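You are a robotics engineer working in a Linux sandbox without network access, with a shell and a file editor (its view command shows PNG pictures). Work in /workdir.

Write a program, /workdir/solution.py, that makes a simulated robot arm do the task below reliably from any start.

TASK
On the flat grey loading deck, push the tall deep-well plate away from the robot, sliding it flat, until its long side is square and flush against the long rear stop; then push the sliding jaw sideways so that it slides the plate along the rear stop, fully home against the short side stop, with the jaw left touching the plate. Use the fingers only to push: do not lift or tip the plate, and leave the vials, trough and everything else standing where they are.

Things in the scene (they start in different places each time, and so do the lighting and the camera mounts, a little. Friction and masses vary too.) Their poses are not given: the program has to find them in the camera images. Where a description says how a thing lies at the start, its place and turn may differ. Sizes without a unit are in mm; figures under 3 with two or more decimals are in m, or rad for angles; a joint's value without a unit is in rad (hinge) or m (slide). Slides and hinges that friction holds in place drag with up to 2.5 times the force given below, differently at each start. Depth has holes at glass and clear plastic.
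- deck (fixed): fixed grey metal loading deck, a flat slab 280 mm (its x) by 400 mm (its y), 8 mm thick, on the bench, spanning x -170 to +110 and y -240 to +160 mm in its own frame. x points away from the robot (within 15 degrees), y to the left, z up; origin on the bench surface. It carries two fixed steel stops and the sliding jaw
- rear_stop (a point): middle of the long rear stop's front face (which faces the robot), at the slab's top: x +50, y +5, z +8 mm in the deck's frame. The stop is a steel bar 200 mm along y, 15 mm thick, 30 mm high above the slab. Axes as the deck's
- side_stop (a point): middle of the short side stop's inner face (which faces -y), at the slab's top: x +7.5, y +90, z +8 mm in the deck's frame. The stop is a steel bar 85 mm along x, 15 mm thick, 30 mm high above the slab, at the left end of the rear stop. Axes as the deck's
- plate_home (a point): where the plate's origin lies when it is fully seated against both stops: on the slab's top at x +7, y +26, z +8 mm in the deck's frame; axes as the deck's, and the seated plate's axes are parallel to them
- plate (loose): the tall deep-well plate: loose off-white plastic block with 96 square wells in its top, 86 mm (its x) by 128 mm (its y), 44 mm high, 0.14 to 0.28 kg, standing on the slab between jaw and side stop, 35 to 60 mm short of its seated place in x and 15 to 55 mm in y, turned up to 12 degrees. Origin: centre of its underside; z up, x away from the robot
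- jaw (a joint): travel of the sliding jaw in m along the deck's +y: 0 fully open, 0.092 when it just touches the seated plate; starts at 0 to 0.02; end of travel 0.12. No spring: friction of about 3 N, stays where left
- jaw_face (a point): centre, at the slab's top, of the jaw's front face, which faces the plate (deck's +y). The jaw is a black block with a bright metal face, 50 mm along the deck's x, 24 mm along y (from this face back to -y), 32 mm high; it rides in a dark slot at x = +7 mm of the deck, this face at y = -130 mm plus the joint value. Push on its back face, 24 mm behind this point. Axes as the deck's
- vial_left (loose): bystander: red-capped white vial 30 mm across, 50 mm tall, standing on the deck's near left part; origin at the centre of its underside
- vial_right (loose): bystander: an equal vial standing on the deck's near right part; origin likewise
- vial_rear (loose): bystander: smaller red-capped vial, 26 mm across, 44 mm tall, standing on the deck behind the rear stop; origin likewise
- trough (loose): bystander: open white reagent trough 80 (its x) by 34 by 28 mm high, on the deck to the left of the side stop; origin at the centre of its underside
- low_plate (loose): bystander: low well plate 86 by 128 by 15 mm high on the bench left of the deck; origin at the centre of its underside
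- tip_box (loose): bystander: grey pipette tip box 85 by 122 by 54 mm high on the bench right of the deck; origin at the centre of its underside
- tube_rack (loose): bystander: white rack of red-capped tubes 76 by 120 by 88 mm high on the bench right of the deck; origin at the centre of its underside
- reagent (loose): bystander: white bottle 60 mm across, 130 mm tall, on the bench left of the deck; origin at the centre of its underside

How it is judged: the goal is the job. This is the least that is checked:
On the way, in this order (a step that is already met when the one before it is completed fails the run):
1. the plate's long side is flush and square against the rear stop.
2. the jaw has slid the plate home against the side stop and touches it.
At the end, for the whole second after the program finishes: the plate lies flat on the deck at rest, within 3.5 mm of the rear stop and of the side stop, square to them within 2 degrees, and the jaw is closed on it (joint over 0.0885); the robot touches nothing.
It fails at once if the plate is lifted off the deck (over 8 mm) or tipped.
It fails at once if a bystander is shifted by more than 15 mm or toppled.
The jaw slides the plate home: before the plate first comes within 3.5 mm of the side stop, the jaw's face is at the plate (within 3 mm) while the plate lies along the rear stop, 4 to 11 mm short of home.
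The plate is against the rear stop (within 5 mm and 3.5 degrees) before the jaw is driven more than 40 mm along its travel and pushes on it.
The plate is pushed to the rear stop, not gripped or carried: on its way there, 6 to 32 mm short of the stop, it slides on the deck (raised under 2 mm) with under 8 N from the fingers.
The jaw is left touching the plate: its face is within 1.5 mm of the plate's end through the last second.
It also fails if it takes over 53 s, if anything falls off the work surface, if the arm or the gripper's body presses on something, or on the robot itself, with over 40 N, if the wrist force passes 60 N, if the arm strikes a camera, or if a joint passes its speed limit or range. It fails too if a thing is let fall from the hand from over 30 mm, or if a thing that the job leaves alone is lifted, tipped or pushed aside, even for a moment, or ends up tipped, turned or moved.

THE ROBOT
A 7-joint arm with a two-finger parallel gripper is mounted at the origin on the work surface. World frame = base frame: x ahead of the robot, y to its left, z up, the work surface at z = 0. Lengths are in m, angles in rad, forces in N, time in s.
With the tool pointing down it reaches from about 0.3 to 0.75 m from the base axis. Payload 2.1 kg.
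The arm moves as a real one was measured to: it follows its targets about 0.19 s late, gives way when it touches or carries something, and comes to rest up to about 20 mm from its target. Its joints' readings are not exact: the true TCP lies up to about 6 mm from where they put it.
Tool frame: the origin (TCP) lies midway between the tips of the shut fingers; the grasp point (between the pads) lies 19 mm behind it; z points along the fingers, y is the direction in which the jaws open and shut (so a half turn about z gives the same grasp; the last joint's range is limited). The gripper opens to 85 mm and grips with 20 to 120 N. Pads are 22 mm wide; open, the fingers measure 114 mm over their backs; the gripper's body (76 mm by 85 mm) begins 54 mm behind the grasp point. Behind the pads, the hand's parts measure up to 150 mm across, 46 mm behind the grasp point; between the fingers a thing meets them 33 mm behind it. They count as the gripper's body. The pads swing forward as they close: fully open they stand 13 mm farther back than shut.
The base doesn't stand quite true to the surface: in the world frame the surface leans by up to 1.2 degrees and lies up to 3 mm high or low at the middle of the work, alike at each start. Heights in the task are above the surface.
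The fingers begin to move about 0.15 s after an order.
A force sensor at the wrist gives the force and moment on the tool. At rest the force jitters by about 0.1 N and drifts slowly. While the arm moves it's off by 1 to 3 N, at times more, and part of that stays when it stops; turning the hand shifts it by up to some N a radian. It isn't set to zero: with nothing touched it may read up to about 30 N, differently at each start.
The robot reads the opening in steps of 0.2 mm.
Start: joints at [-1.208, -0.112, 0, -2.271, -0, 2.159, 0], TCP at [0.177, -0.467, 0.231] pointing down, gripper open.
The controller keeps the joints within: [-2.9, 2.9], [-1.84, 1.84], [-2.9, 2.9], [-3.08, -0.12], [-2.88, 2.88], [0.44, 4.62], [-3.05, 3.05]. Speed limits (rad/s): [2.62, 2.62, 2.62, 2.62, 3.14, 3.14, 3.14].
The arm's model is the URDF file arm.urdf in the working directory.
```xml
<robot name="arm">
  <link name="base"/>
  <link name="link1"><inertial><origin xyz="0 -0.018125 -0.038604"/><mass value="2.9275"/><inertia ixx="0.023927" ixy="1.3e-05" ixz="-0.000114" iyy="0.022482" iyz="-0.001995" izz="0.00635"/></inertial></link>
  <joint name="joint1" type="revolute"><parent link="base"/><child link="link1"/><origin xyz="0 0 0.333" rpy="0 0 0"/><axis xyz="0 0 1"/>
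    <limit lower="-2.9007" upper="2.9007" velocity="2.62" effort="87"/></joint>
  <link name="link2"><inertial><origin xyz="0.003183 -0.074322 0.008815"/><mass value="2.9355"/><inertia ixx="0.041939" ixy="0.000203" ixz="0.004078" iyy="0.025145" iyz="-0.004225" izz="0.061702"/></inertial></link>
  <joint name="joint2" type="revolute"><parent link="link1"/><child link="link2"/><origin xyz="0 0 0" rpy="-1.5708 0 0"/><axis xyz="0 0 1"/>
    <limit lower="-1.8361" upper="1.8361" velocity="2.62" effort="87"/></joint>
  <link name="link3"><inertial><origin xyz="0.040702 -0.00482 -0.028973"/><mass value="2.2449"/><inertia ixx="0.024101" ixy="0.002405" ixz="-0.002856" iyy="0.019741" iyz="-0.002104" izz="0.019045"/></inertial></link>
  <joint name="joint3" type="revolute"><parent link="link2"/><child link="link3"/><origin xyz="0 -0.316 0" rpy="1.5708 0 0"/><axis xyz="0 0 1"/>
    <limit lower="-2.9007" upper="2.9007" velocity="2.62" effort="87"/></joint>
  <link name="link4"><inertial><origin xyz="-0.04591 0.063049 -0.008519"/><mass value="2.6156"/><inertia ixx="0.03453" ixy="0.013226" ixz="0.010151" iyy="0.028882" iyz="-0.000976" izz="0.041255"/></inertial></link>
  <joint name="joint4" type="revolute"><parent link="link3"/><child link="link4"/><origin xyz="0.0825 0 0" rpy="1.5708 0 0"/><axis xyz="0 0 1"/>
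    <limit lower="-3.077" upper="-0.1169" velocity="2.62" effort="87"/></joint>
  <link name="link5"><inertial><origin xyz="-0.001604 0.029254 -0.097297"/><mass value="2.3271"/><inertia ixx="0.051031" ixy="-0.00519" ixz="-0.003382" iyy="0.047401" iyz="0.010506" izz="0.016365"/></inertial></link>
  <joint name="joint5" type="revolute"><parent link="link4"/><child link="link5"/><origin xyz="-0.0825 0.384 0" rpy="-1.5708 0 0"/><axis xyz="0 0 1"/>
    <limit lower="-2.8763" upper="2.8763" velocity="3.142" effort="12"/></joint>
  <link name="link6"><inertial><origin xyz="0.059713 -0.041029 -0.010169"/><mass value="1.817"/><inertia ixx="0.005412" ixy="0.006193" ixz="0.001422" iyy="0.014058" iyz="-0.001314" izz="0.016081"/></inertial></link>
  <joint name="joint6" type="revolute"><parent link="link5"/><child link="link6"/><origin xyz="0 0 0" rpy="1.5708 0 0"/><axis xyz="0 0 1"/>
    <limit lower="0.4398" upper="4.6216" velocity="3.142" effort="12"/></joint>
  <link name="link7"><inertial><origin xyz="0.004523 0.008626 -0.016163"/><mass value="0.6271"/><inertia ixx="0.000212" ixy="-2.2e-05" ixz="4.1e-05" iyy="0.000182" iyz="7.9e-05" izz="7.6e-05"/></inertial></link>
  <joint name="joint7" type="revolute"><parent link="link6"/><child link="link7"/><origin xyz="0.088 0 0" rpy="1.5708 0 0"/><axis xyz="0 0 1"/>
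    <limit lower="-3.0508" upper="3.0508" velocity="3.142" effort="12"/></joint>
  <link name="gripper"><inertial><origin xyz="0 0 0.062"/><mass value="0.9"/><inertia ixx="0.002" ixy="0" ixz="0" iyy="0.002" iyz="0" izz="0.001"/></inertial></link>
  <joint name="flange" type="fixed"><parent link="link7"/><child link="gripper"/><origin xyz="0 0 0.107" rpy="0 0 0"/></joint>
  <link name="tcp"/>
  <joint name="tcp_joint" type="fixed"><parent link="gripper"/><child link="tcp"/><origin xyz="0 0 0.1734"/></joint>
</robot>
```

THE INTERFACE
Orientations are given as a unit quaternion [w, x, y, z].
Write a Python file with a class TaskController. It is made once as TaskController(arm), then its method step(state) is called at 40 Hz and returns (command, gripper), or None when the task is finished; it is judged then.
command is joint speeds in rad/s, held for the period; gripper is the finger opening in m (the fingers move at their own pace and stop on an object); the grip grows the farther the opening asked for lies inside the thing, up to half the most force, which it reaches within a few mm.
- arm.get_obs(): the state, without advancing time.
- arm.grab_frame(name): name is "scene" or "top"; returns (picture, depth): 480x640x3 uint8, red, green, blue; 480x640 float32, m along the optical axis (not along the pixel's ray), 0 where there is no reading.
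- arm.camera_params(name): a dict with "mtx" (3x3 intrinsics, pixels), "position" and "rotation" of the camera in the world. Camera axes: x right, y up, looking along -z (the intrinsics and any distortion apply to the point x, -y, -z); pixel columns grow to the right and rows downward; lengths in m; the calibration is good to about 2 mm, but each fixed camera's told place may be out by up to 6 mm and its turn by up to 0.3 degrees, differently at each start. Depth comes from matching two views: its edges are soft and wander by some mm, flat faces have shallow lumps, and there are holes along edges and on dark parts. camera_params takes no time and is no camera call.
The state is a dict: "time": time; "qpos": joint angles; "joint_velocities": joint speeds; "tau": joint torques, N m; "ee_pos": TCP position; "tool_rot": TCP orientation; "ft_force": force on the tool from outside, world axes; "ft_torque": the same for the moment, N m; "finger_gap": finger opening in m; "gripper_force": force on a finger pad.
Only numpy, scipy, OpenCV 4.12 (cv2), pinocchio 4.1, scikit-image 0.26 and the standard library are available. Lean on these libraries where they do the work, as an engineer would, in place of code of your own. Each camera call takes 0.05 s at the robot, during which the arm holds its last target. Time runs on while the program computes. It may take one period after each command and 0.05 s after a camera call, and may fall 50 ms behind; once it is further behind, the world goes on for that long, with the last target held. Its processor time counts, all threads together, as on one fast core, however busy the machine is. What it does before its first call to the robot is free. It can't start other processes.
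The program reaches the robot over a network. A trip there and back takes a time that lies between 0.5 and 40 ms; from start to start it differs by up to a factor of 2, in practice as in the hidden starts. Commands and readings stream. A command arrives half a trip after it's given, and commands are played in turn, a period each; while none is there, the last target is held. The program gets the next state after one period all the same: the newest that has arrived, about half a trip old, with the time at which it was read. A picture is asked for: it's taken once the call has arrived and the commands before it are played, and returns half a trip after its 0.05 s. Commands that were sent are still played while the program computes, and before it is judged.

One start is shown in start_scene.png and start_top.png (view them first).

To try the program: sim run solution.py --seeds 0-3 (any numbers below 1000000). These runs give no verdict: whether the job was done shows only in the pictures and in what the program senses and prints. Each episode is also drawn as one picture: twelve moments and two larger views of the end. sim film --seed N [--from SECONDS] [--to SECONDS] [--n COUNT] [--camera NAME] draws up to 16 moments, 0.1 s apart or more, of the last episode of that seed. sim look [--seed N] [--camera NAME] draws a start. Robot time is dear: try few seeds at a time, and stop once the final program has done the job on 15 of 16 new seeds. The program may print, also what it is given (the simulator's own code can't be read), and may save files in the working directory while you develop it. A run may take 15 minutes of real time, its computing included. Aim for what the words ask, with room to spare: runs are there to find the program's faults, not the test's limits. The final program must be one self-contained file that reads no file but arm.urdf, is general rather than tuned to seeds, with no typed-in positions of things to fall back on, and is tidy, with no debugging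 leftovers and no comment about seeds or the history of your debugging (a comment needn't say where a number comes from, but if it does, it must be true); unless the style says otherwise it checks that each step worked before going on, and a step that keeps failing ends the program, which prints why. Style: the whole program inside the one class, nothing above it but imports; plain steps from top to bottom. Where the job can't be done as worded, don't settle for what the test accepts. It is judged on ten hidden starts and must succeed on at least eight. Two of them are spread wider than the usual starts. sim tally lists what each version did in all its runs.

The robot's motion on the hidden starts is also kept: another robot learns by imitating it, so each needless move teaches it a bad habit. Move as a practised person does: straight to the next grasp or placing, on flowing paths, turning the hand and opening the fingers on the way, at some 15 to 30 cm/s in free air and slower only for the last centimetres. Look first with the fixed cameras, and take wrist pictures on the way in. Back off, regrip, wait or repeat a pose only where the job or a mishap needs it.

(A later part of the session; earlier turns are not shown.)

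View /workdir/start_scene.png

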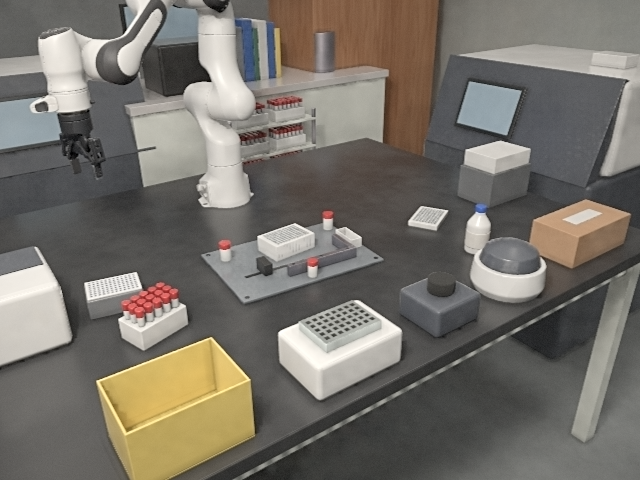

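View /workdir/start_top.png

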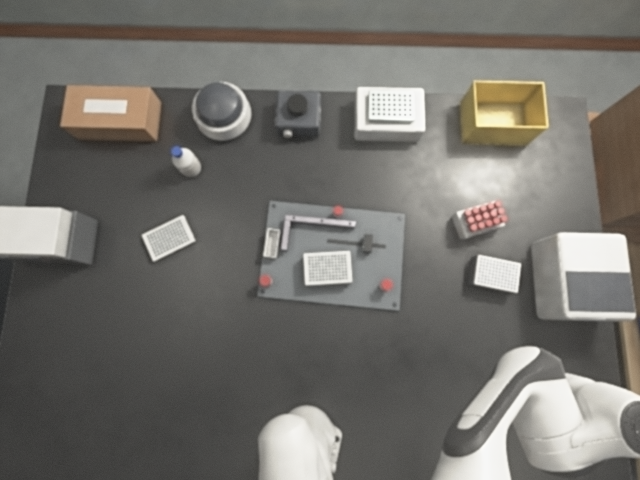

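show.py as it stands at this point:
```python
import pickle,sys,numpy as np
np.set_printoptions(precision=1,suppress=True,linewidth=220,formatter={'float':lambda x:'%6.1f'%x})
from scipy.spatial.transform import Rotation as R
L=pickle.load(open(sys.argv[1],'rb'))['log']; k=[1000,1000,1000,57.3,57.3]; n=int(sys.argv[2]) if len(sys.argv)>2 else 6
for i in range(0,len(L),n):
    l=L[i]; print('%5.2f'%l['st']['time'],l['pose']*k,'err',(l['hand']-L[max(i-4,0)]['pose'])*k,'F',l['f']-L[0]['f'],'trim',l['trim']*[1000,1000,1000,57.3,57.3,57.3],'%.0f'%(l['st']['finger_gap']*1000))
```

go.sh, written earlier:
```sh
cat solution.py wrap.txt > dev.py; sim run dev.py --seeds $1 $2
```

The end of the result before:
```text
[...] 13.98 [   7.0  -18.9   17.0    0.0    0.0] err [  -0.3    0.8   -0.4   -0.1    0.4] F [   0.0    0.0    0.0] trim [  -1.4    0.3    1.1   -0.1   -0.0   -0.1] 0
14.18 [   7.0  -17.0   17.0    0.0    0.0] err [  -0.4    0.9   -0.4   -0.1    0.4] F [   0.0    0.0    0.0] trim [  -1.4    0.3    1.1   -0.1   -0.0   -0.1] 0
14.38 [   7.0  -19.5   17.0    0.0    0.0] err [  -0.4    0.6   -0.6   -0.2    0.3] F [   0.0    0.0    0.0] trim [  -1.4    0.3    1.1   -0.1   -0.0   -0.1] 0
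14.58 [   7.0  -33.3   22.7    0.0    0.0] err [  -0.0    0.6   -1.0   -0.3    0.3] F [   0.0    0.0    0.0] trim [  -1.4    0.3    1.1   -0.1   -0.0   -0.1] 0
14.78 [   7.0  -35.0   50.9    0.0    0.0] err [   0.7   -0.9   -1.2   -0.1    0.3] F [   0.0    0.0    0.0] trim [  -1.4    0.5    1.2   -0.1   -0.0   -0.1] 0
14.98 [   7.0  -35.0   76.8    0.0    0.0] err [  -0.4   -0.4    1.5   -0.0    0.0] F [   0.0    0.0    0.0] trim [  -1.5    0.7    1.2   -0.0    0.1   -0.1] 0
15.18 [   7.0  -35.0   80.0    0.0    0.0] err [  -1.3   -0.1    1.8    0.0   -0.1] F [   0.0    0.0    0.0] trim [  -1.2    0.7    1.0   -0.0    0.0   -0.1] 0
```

```bash
cd /workdir; sh go.sh 0 --film | tee o.txt; sh go.sh 133 --film | tee o2.txt; python show.py $(awk '/^ *log/{print $2}' o.txt) 4
```

```text
seed 0: ran (12.94 s, 0.14 s of it while the program computed)
  peaks (forces smoothed over 0.04 s; joint_speed as a share of its limit): {'wrist_N': 15.56, 'joint_speed': 0.33}
  printed:
    deck [ 0.51881932  0.04189405 -0.23998277] plate [-0.07258446  0.01636464 -0.25307274] jaw -0.11800000000000002 0.8645476 z 0.014 [-0.0027012  -0.00083875  0.00872665]
    aim (np.float64(0.009175114222761674), np.float64(0.003666533688229657), np.float64(0.010675114222761673))
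    stall 6.62272117132802 [ 0.8 -1.8 -0.4 11.  -6. ] [ 9.6 -3.2  0.   0.   0. ]
    t 5.6 plate [48.  27.7  0.5] 44
    stall 15.484415021803873 [  0.3 -14.9  -1.8 -16.1  -0.2] [-0.  16.8  0.   0.   0. ]
    t 11.5 plate [ 8. 26.  0.] 60
    Done: the plate is home and the jaw is closed on it.
    log data/run_5963886241.pkl
seed 0 drawn, picture: /workdir/pics/film_16_0.png
1 run
seed 133: ran (16.5 s, 0.14 s of it while the program computed)
  peaks (forces smoothed over 0.04 s; joint_speed as a share of its limit): {'wrist_N': 37.3, 'joint_speed': 0.41}
  printed:
    deck [ 0.55349367 -0.08195227  0.03926991] plate [-0.102 -0.089  0.   ] jaw -0.11600000000000002 0.8468652 z 0.012326612690895597 [ 0.00823068 -0.00461042  0.00872665]
    aim (np.float64(-0.010052631578947369), np.float64(-0.08900000000000001), np.float64(-0.010052631578947369))
    nudge 0.016551058271369858 [-0.072 -0.163] [-0.072 -0.183] 0.066
    t 4.4 plate [-66.4  -5.   29. ] 25
    aim (np.float64(0.016), np.float64(-0.025797992373171125), np.float64(0.01768327899943661))
    t 9.3 plate [ -9.1 -23.7 -17. ] 38
    stall 15.285013405088119 [  1.7 -14.4  -1.9 -11.5   7.7] [-0.  20.7  0.   0.   0. ]
    t 15.1 plate [-25.   28.    0.5] 61
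    Done: the plate is home and the jaw is closed on it.
    log data/run_5995357922.pkl
seed 133 drawn, picture: /workdir/pics/film_17_133.png
1 run
 0.22 [-210.8 -575.4  224.1  -55.5   -0.4] err [  -0.0   -0.0    0.0   -0.0   -0.0] F [   0.0    0.0    0.0] trim [  -0.0    0.0   -0.0    0.0   -0.0   -0.0] 85
 0.32 [-210.6 -574.1  223.8  -55.4   -0.4] err [  -0.0   -0.0   -0.0   -0.0   -0.0] F [   0.1   -0.2    0.0] trim [   0.0    0.0    0.0   -0.0   -0.0    0.0] 85
 0.42 [-209.9 -567.3  222.6  -54.9   -0.3] err [  -0.0   -1.0    0.0   -0.1   -0.0] F [  -0.7   -1.0    0.2] trim [   0.0    0.0    0.0   -0.0   -0.0    0.0] 82
 0.52 [-208.4 -553.7  220.1  -54.0   -0.2] err [   0.7   -3.2   -0.7   -0.1   -0.1] F [  -0.0   -1.1   -0.3] trim [  -0.1    0.1    0.1   -0.0   -0.0    0.0] 75
 0.62 [-206.2 -533.3  216.3  -52.6   -0.1] err [   1.8   -4.9   -2.0    0.0   -0.2] F [  -1.0   -1.1   -0.4] trim [  -0.3    0.2    0.5   -0.0   -0.0    0.0] 75
 0.72 [-203.4 -507.4  211.6  -50.9    0.1] err [   2.6   -5.9   -2.8    0.1   -0.2] F [  -1.1   -2.6    0.1] trim [  -0.7    0.4    1.0   -0.1   -0.0    0.0] 75
 0.82 [-200.4 -480.3  206.6  -49.1    0.4] err [   3.1   -5.8   -2.7    0.1   -0.3] F [  -2.2   -1.5    0.7] trim [  -1.1    0.7    1.5   -0.1   -0.0   -0.0] 75
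 0.92 [-197.4 -453.1  201.6  -47.2    0.6] err [   3.3   -4.4   -2.0    0.1   -0.2] F [  -0.3   -0.9   -2.0] trim [  -1.7    1.0    2.0   -0.1   -0.1   -0.0] 75
 1.02 [-194.5 -425.9  196.6  -45.4    0.8] err [   2.7   -3.4   -0.9    0.1   -0.1] F [   1.4    0.6   -0.3] trim [  -2.1    1.2    2.3   -0.1   -0.1   -0.0] 75
 1.12 [-191.5 -398.6  191.6  -43.6    1.0] err [   1.7   -2.8   -0.1    0.1   -0.1] F [  -1.3    0.6    0.1] trim [  -2.5    1.3    2.4   -0.2   -0.1   -0.1] 75
 1.22 [-188.5 -371.4  186.6  -41.8    1.3] err [   0.7   -2.4    0.5    0.0   -0.0] F [   0.9    0.8   -1.2] trim [  -2.6    1.4    2.4   -0.2   -0.1   -0.1] 75
 1.32 [-185.6 -344.2  181.6  -39.9    1.5] err [  -0.1   -2.0    0.7   -0.0   -0.0] F [  -2.1   -0.7   -0.7] trim [  -2.7    1.4    2.4   -0.2   -0.1   -0.1] 75
 1.42 [-182.6 -317.0  176.6  -38.1    1.7] err [  -0.9   -2.0    0.7   -0.1   -0.0] F [  -0.9   -0.3   -1.6] trim [  -2.6    1.4    2.3   -0.2   -0.0   -0.1] 75
 1.52 [-179.6 -289.8  171.6  -36.3    1.9] err [  -1.5   -2.1    0.7   -0.1    0.0] F [   0.2    1.5   -0.6] trim [  -2.5    1.4    2.3   -0.2   -0.0   -0.1] 75
 1.62 [-176.7 -262.6  166.6  -34.5    2.1] err [  -1.8   -2.1    0.8   -0.1    0.0] F [  -1.2    1.0    0.8] trim [  -2.3    1.3    2.2   -0.2   -0.1   -0.0] 75
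 1.72 [-173.7 -235.4  161.7  -32.6    2.4] err [  -2.0   -2.2    0.9   -0.1    0.1] F [  -0.1    1.8   -0.2] trim [  -2.1    1.2    2.2   -0.2   -0.1   -0.0] 75
 1.82 [-170.7 -208.2  156.7  -30.8    2.6] err [  -2.1   -2.2    1.1   -0.1    0.1] F [  -1.0    0.1   -1.2] trim [  -1.8    1.1    2.1   -0.2   -0.1   -0.0] 75
 1.92 [-167.8 -181.0  151.7  -29.0    2.8] err [  -2.1   -2.3    1.3   -0.1    0.2] F [   0.9   -0.1    0.7] trim [  -1.5    1.0    2.0   -0.1   -0.1   -0.0] 75
 2.02 [-164.8 -153.8  146.7  -27.2    3.0] err [  -1.8   -2.3    1.4   -0.1    0.2] F [  -0.2   -0.5    0.3] trim [  -1.3    0.8    1.9   -0.1   -0.1    0.0] 75
 2.12 [-161.8 -126.6  141.7  -25.3    3.3] err [  -1.5   -2.2    1.0   -0.1    0.2] F [  -1.1   -0.8    1.4] trim [  -1.1    0.8    1.7   -0.1   -0.0    0.0] 75
 2.22 [-158.9  -99.4  136.7  -23.5    3.5] err [  -1.7   -2.3    0.3   -0.1    0.2] F [  -1.8   -1.7    0.5] trim [  -0.9    0.7    1.7   -0.0   -0.0    0.0] 75
 2.32 [-155.9  -72.2  131.7  -21.7    3.7] err [  -1.4   -2.3    0.3   -0.1    0.1] F [  -1.7    1.4    2.2] trim [  -0.8    0.6    1.8   -0.0   -0.0    0.1] 75
 2.42 [-153.0  -45.9  126.9  -19.9    3.9] err [  -0.9   -2.3    0.5   -0.1    0.1] F [  -0.2    0.2   -0.1] trim [  -0.6    0.6    1.8    0.0   -0.0    0.1] 75
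 2.52 [-150.7  -24.5  122.9  -18.5    4.1] err [  -0.4   -1.8    0.7   -0.1    0.1] F [  -1.5   -0.7   -0.7] trim [  -0.6    0.6    1.7    0.0    0.0    0.1] 75
 2.62 [-149.0   -9.0  119.1  -17.4    4.2] err [   0.2   -0.0    0.3    0.0    0.1] F [  -0.6    0.3   -0.5] trim [  -0.6    0.6    1.7    0.0    0.0    0.1] 75
 2.72 [-147.6    4.2  113.6  -16.6    4.3] err [   0.4    0.6   -0.0    0.1    0.0] F [  -0.4    1.8   -1.1] trim [  -0.7    0.6    1.6    0.0    0.0    0.1] 75
 2.82 [-146.4   15.0  106.1  -15.8    4.4] err [   0.4    0.1    0.1    0.1   -0.0] F [  -0.3    0.3   -0.0] trim [  -0.7    0.6    1.6    0.0    0.0    0.0] 75
 2.92 [-145.4   24.2   95.4  -15.2    4.5] err [   0.3    0.0    0.4    0.2   -0.0] F [   0.6   -0.0    0.1] trim [  -0.8    0.6    1.6    0.0   -0.0    0.0] 75
 3.02 [-144.7   30.5   82.8  -14.8    4.5] err [   0.1    0.0    1.3    0.2   -0.0] F [  -0.9   -2.3    2.0] trim [  -0.8    0.5    1.5    0.1   -0.0    0.0] 75
 3.12 [-144.4   33.7   69.6  -14.6    4.6] err [   0.1    0.9    1.2    0.2    0.0] F [  -0.0    0.4   -0.5] trim [  -0.9    0.4    1.5    0.1   -0.0   -0.0] 75
 3.22 [-144.2   34.8   53.7  -14.5    4.6] err [  -0.1    1.1    1.2    0.2    0.0] F [  -0.9   -1.3    0.9] trim [  -0.9    0.2    1.4    0.0   -0.0   -0.0] 75
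 3.32 [-144.2   34.9   36.4  -14.5    4.6] err [  -0.1    1.4    2.1    0.2   -0.0] F [   0.9   -1.7    0.4] trim [  -0.9   -0.0    1.4    0.0   -0.0   -0.1] 75
 3.42 [-144.2   34.9   24.0  -14.5    4.6] err [   0.1    1.5    1.8    0.2    0.0] F [  -1.9   -0.9    0.3] trim [  -1.0   -0.2    1.4    0.0    0.0   -0.1] 75
 3.52 [-144.1   34.9   15.7  -14.5    4.6] err [   0.1    1.0   -0.3    0.1    0.0] F [  -0.3    0.3   -1.6] trim [  -1.0   -0.3    1.4    0.0    0.0   -0.1] 75
 3.62 [-142.1   34.3    9.5  -14.5    4.6] err [   0.1    0.6   -1.4    0.0   -0.0] F [  -1.1   -0.6   -1.3] trim [  -1.0   -0.3    1.4    0.0    0.0   -0.1] 75
 3.72 [-136.4   32.9    7.1  -14.5    4.6] err [  -0.6    0.8   -1.4    0.0   -0.1] F [  -1.7   -0.4   -0.5] trim [  -1.0   -0.3    1.4    0.0    0.0   -0.1] 75
 3.82 [-129.6   31.1    7.0  -14.5    4.6] err [  -0.8    1.2   -1.9   -0.0   -0.0] F [  -0.1    0.1   -0.7] trim [  -1.0   -0.3    1.4    0.0    0.0   -0.1] 75
 3.92 [-123.0   29.2    7.0  -14.0    4.6] err [   0.2    1.4   -1.4   -0.0    0.1] F [  -0.3   -0.2   -1.0] trim [  -1.0   -0.3    1.4    0.0    0.0   -0.1] 75
 4.02 [-116.6   27.1    7.0  -13.0    4.6] err [   0.5    1.4   -1.0   -0.1    0.1] F [  -1.4    0.6    0.2] trim [  -1.0   -0.3    1.4    0.0    0.0   -0.1] 75
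 4.12 [-110.2   25.0    7.0  -11.8    4.6] err [   0.2    1.4   -1.0   -0.1    0.1] F [  -0.6   -0.9    0.3] trim [  -1.0   -0.3    1.4    0.0    0.0   -0.1] 75
 4.22 [-103.9   22.8    7.0  -10.6    4.6] err [  -0.1    1.4   -1.0   -0.0    0.1] F [  -0.8   -1.0    0.9] trim [  -1.0   -0.3    1.4    0.0    0.0   -0.1] 75
 4.32 [ -97.5   20.7    7.0   -9.4    4.6] err [  -0.2    1.3   -0.9    0.0    0.1] F [  -1.1   -0.2    0.1] trim [  -1.0   -0.3    1.4    0.0    0.0   -0.1] 75
 4.42 [ -91.2   18.6    7.0   -8.2    4.6] err [  -0.2    1.2   -0.9    0.0    0.1] F [  -2.2   -0.2    0.3] trim [  -1.0   -0.3    1.4    0.0    0.0   -0.1] 75
 4.52 [ -84.9   16.4    7.0   -7.1    4.6] err [  -0.2    1.1   -0.8    0.0    0.1] F [  -1.1   -0.2   -0.5] trim [  -1.0   -0.3    1.4    0.0    0.0   -0.1] 75
 4.62 [ -78.5   14.3    7.0   -5.9    4.6] err [  -0.2    1.1   -0.8    0.0    0.1] F [  -1.1   -0.8    0.1] trim [  -1.0   -0.3    1.4    0.0    0.0   -0.1] 75
 4.72 [ -72.2   12.1    7.0   -4.7    4.6] err [  -0.2    1.0   -0.7    0.0    0.1] F [  -1.5   -0.9    0.3] trim [  -1.0   -0.3    1.4    0.0    0.0   -0.1] 75
 4.82 [ -65.9   10.0    7.0   -3.5    4.6] err [  -0.2    1.0   -0.7    0.0    0.1] F [  -1.2   -0.5   -0.2] trim [  -1.0   -0.3    1.4    0.0    0.0   -0.1] 75
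 4.92 [ -60.0    8.0    7.0   -2.4    4.6] err [  -0.1    0.9   -0.7    0.0    0.2] F [  -0.9   -0.3    0.5] trim [  -1.0   -0.3    1.4    0.0    0.0   -0.1] 75
 5.02 [ -55.3    6.5    7.0   -1.5    4.6] err [   0.1    0.8   -0.6    0.1    0.2] F [  -0.5   -1.0   -0.0] trim [  -1.0   -0.3    1.4    0.0    0.0   -0.1] 75
 5.12 [ -51.7    5.2    7.0   -0.9    4.6] err [   0.5    0.8   -0.6    0.1    0.2] F [  -1.9   -0.7   -0.0] trim [  -1.0   -0.3    1.4    0.0    0.0   -0.1] 75
 5.22 [ -48.7    4.3    7.0   -0.4    4.6] err [   0.8    0.8   -0.6    0.1    0.2] F [  -0.5   -1.1    0.5] trim [  -1.0   -0.3    1.4    0.0    0.0   -0.1] 75
 5.32 [ -45.9    3.3    7.0   -0.1    4.6] err [   0.9    0.9   -0.6    0.1    0.3] F [  -1.1   -0.6   -0.3] trim [  -1.0   -0.3    1.4    0.0    0.0   -0.1] 75
 5.42 [ -43.1    2.4    7.0   -0.0    4.6] err [  -1.1    0.8   -0.7    0.3    0.1] F [  -4.4   -0.2    2.0] trim [  -1.0   -0.3    1.4    0.0    0.0   -0.1] 75
 5.52 [ -40.2    1.4    7.0   -0.0    4.6] err [  -3.5    1.0   -0.5    0.5   -0.1] F [  -5.2   -1.1    2.9] trim [  -1.0   -0.3    1.4    0.0    0.0   -0.1] 75
 5.62 [ -37.4    0.4    7.0    0.0    4.6] err [  -6.0    0.8   -0.4    0.6   -0.3] F [  -6.4   -0.5    3.2] trim [  -1.0   -0.3    1.4    0.0    0.0   -0.1] 75
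 5.79 [ -38.1    0.7    7.0    0.0    4.6] err [  -8.6    1.4   -0.2    0.9   -0.6] F [  -7.6    0.1    3.9] trim [  -1.0   -0.3    1.4    0.0    0.0   -0.1] 75
 5.89 [ -43.1    2.3    7.0    0.0    4.6] err [  -8.1    1.2   -0.3    0.9   -0.6] F [  -5.1   -0.9    3.2] trim [  -1.0   -0.3    1.4    0.0    0.0   -0.1] 75
 5.99 [ -53.0    5.7    7.4    0.0    4.6] err [  -3.9    0.1   -0.3    0.6   -0.5] F [   0.4   -0.2    0.1] trim [  -1.0   -0.3    1.4    0.0    0.0   -0.1] 75
 6.09 [ -60.2    8.1   11.2    0.0    4.6] err [   1.1   -0.7   -1.1    0.3   -0.1] F [  -0.2   -0.2   -0.3] trim [  -1.0   -0.3    1.4    0.0    0.0   -0.1] 75
 6.19 [ -62.6    8.9   20.6    0.0    4.6] err [   1.4   -0.0   -3.4    0.1    0.0] F [  -1.6   -0.9   -0.9] trim [  -1.0   -0.3    1.4    0.0    0.0   -0.1] 75
 6.29 [ -62.8    9.0   36.5    0.0    4.6] err [   1.8    1.1   -5.3    0.0    0.1] F [  -2.2   -1.8   -0.8] trim [  -1.0   -0.3    1.4    0.0    0.0   -0.1] 75
 6.39 [ -62.7    8.8   54.6    0.0    4.6] err [   2.7    1.3   -6.8    0.0    0.1] F [  -0.9   -0.8   -1.4] trim [  -1.4   -0.4    1.4    0.0    0.0   -0.1] 75
 6.49 [ -61.8    6.4   67.8    0.0    4.5] err [   3.0    0.8   -5.5    0.0    0.1] F [  -2.1   -0.5   -1.0] trim [  -1.9   -0.4    1.4    0.0    0.1   -0.1] 75
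 6.59 [ -59.2   -0.3   76.1    0.0    4.3] err [   1.8    1.4   -2.6    0.0    0.1] F [  -1.4   -0.4   -0.4] trim [  -2.3   -0.3    1.5    0.0    0.1   -0.1] 74
 6.69 [ -54.7  -11.8   79.6    0.0    4.1] err [   0.3    2.4   -0.7    0.0    0.1] F [   0.5    0.8    1.3] trim [  -2.5   -0.4    1.4    0.0    0.1   -0.1] 61
 6.79 [ -48.2  -28.7   80.0    0.0    3.6] err [  -1.0    2.8    0.3    0.0    0.2] F [  -1.3   -0.3    0.4] trim [  -2.6   -0.4    1.4    0.0    0.1   -0.1] 46
 6.89 [ -39.4  -51.7   80.0    0.0    3.0] err [  -1.9    3.3    0.0    0.0    0.2] F [  -1.0   -0.1    1.7] trim [  -2.5   -0.4    1.3    0.0    0.1   -0.1] 31
 6.99 [ -29.4  -77.6   80.0    0.0    2.4] err [  -2.3    3.7   -0.6    0.1    0.2] F [  -0.6   -0.0    0.7] trim [  -2.4   -0.4    1.4    0.0    0.2   -0.1] 16
 7.09 [ -19.3 -103.7   80.0    0.0    1.7] err [  -1.8    3.0   -0.7    0.2    0.2] F [  -1.7   -0.2    1.1] trim [  -2.3   -0.4    1.5    0.0    0.2   -0.2] 1
 7.19 [ -10.0 -127.8   80.0    0.0    1.1] err [  -1.1    2.4   -0.6    0.2    0.2] F [  -1.1   -0.2    1.8] trim [  -2.2   -0.3    1.6    0.0    0.2   -0.2] 0
 7.29 [  -3.0 -146.1   79.9    0.0    0.7] err [  -0.4    1.4   -0.4    0.2    0.1] F [  -1.3   -1.7   -0.6] trim [  -2.2   -0.3    1.7    0.0    0.2   -0.2] 0
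 7.39 [   1.9 -158.8   78.0    0.0    0.3] err [   0.4   -0.1   -0.3    0.2    0.0] F [  -1.1   -1.1    2.3] trim [  -2.3   -0.4    1.7    0.0    0.2   -0.3] 0
 7.49 [   5.2 -167.3   71.6    0.0    0.1] err [   0.6   -0.5    0.3    0.1   -0.0] F [  -0.8   -0.7    1.6] trim [  -2.3   -0.4    1.7    0.0    0.2   -0.3] 0
 7.59 [   6.7 -171.4   60.5    0.0    0.0] err [   0.1   -0.6    1.4    0.1   -0.1] F [  -0.6   -1.1    0.5] trim [  -2.4   -0.2    1.6    0.0    0.2   -0.3] 0
 7.69 [   7.0 -172.0   46.1    0.0    0.0] err [  -0.2   -1.0    2.3   -0.0   -0.2] F [  -1.4   -0.9    1.2] trim [  -2.3   -0.1    1.5    0.0    0.2   -0.3] 0
 7.79 [   7.0 -172.0   33.9    0.0    0.0] err [   0.2   -0.9    2.5   -0.0   -0.1] F [  -0.8    0.4    0.5] trim [  -2.3    0.1    1.5    0.0    0.2   -0.3] 0
 7.89 [   7.0 -171.9   25.6    0.0    0.0] err [   0.6   -0.9    0.6   -0.0   -0.0] F [  -0.3    0.5    0.0] trim [  -2.3    0.2    1.5    0.1    0.2   -0.3] 0
 7.99 [   7.0 -169.8   19.5    0.0    0.0] err [   0.4   -0.9   -0.8   -0.0   -0.0] F [  -1.8   -1.7   -0.5] trim [  -2.4    0.3    1.5    0.1    0.2   -0.3] 0
 8.09 [   7.0 -163.8   17.1    0.0    0.0] err [   0.0   -2.0   -1.2    0.0   -0.0] F [  -1.1   -1.1   -0.0] trim [  -2.4    0.3    1.5    0.1    0.2   -0.3] 0
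 8.19 [   7.0 -156.8   17.0    0.0    0.0] err [  -0.1   -2.3   -1.8   -0.0   -0.0] F [  -1.1   -0.3   -0.1] trim [  -2.4    0.3    1.5    0.1    0.2   -0.3] 0
 8.29 [   7.0 -149.8   17.0    0.0    0.0] err [  -0.1   -1.3   -1.8   -0.0   -0.0] F [   0.4   -4.8    0.5] trim [  -2.4    0.3    1.5    0.1    0.2   -0.3] -0
 8.39 [   7.0 -142.8   17.0    0.0    0.0] err [  -0.1   -5.7   -1.9   -0.2   -0.0] F [  -1.1   -7.3    1.7] trim [  -2.4    0.3    1.5    0.1    0.2   -0.3] -0
 8.49 [   7.0 -135.8   17.0    0.0    0.0] err [  -0.1  -11.9   -1.9   -0.4   -0.0] F [  -1.7   -7.8    2.2] trim [  -2.4    0.3    1.5    0.1    0.2   -0.3] -0
 8.59 [   7.0 -128.8   17.0    0.0    0.0] err [  -0.1  -15.5   -1.9   -0.6   -0.0] F [  -2.0   -8.3    1.7] trim [  -2.4    0.3    1.5    0.1    0.2   -0.3] -0
 8.69 [   7.0 -121.8   17.0    0.0    0.0] err [  -0.1  -16.3   -1.8   -0.6    0.0] F [  -2.0   -8.4    1.4] trim [  -2.4    0.3    1.5    0.1    0.2   -0.3] -0
 8.79 [   7.0 -114.8   17.0    0.0    0.0] err [  -0.0  -15.6   -1.8   -0.6    0.1] F [   0.2   -7.6   -0.6] trim [  -2.4    0.3    1.5    0.1    0.2   -0.3] -0
 8.89 [   7.0 -107.8   17.0    0.0    0.0] err [  -0.0  -14.8   -1.7   -0.6    0.1] F [   0.2   -8.6   -2.4] trim [  -2.4    0.3    1.5    0.1    0.2   -0.3] -0
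 8.99 [   7.0 -100.8   17.0    0.0    0.0] err [   0.0  -14.4   -1.8   -0.6    0.1] F [  -0.6   -8.7   -0.3] trim [  -2.4    0.3    1.5    0.1    0.2   -0.3] -0
 9.09 [   7.0  -93.8   17.0    0.0    0.0] err [   0.1  -14.3   -1.8   -0.6    0.2] F [  -1.2   -8.7   -0.4] trim [  -2.4    0.3    1.5    0.1    0.2   -0.3] -0
 9.19 [   7.0  -86.8   17.0    0.0    0.0] err [   0.2  -14.5   -1.8   -0.6    0.2] F [  -0.1   -8.5   -1.4] trim [  -2.4    0.3    1.5    0.1    0.2   -0.3] -0
 9.29 [   7.0  -79.9   17.0    0.0    0.0] err [   0.2  -14.7   -1.8   -0.6    0.2] F [  -0.2   -8.0   -1.5] trim [  -2.4    0.3    1.5    0.1    0.2   -0.3] -0
 9.39 [   7.0  -73.8   17.0    0.0    0.0] err [   0.2  -15.1   -1.8   -0.6    0.1] F [  -1.3   -8.4   -0.4] trim [  -2.4    0.3    1.5    0.1    0.2   -0.3] -0
 9.49 [   7.0  -69.1   17.0    0.0    0.0] err [   0.3  -15.0   -1.8   -0.6    0.1] F [  -1.3   -8.0   -0.5] trim [  -2.4    0.3    1.5    0.1    0.2   -0.3] -0
 9.59 [   7.0  -65.5   17.0    0.0    0.0] err [   0.3  -14.7   -1.9   -0.6    0.1] F [   0.4   -7.8   -0.4] trim [  -2.4    0.3    1.5    0.1    0.2   -0.3] -0
 9.69 [   7.0  -62.4   17.0    0.0    0.0] err [   0.3  -14.5   -1.8   -0.6    0.1] F [   0.3   -7.7   -1.4] trim [  -2.4    0.3    1.5    0.1    0.2   -0.3] -0
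 9.79 [   7.0  -59.4   17.0    0.0    0.0] err [   0.3  -14.5   -1.9   -0.6    0.2] F [   0.3  -12.7   -2.0] trim [  -2.4    0.3    1.5    0.1    0.2   -0.3] -0
 9.89 [   7.0  -56.4   17.0    0.0    0.0] err [   0.3  -17.7   -1.9   -0.6    0.2] F [  -1.1  -10.6   -0.4] trim [  -2.4    0.3    1.5    0.1    0.2   -0.3] -0
 9.99 [   7.0  -53.4   17.0    0.0    0.0] err [   0.3  -20.6   -1.8   -0.7    0.1] F [  -0.6  -11.4   -0.8] trim [  -2.4    0.3    1.5    0.1    0.2   -0.3] -0
10.09 [   7.0  -50.4   17.0    0.0    0.0] err [   0.3  -23.5   -1.8   -0.8    0.1] F [  -0.5  -13.1   -0.6] trim [  -2.4    0.3    1.5    0.1    0.2   -0.3] -0
10.19 [   7.0  -47.4   17.0    0.0    0.0] err [   0.3  -26.4   -1.8   -0.9    0.1] F [  -0.5  -13.9   -0.3] trim [  -2.4    0.3    1.5    0.1    0.2   -0.3] -0
10.29 [   7.0  -45.2   17.0    0.0    0.0] err [   0.3  -29.4   -1.8   -0.9   -0.0] F [  -0.5  -15.8   -0.2] trim [  -2.4    0.3    1.5    0.1    0.2   -0.3] -0
10.39 [   7.0  -46.6   17.0    0.0    0.0] err [   0.3  -31.8   -1.7   -1.0   -0.1] F [  -0.6  -15.3   -0.5] trim [  -2.4    0.3    1.5    0.1    0.2   -0.3] -0
10.49 [   7.0  -53.6   17.0    0.0    0.0] err [   0.3  -30.6   -1.7   -1.0   -0.1] F [  -1.5  -11.6   -0.3] trim [  -2.4    0.3    1.5    0.1    0.2   -0.3] -0
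10.59 [   7.0  -67.3   17.0    0.0    0.0] err [   0.3  -24.2   -1.8   -0.9   -0.1] F [  -0.9   -4.0    0.3] trim [  -2.4    0.3    1.5    0.1    0.2   -0.3] -0
10.69 [   7.0  -82.2   17.2    0.0    0.0] err [   0.4  -11.5   -1.7   -0.5   -0.1] F [  -0.1    0.2    0.9] trim [  -2.4    0.3    1.5    0.1    0.2   -0.3] -0
10.79 [   7.0  -91.2   20.1    0.0    0.0] err [   0.5   -1.9   -1.8   -0.0   -0.0] F [  -2.0   -2.0    0.2] trim [  -2.4    0.3    1.5    0.1    0.2   -0.3] 0
10.89 [   7.0  -94.6   28.3    0.0    0.0] err [   1.1    0.7   -3.0    0.2    0.1] F [  -0.2   -1.2   -0.7] trim [  -2.4    0.3    1.5    0.1    0.2   -0.3] 0
10.99 [   7.0  -94.9   42.9    0.0    0.0] err [   2.1   -0.3   -4.7    0.2    0.1] F [  -1.1   -1.3   -1.5] trim [  -2.6    0.5    1.6    0.1    0.2   -0.3] 0
11.09 [   7.0  -94.9   60.8    0.0    0.0] err [   2.5   -1.2   -6.3    0.1    0.1] F [  -0.0   -2.1   -1.5] trim [  -2.9    0.7    1.6    0.2    0.2   -0.3] 0
11.19 [   7.0  -94.9   73.5    0.0    0.0] err [   2.0   -1.3   -5.6    0.1    0.1] F [  -2.2    0.1   -0.3] trim [  -3.2    1.0    1.6    0.3    0.2   -0.3] 0
11.29 [   7.0  -94.9   79.1    0.0    0.0] err [   1.1   -1.5   -2.3    0.0    0.0] F [  -1.3   -1.2    1.1] trim [  -3.3    1.2    1.6    0.3    0.2   -0.4] 0
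11.39 [   7.0  -94.9   80.0    0.0    0.0] err [   0.4   -1.5    0.4   -0.0    0.0] F [  -1.0   -0.9    1.0] trim [  -3.4    1.5    1.6    0.4    0.2   -0.4] 0
11.49 [   7.0  -94.9   80.0    0.0    0.0] err [   0.4   -1.3    1.0   -0.1    0.1] F [  -1.1   -0.5   -1.0] trim [  -3.4    1.7    1.5    0.5    0.2   -0.3] 0
```

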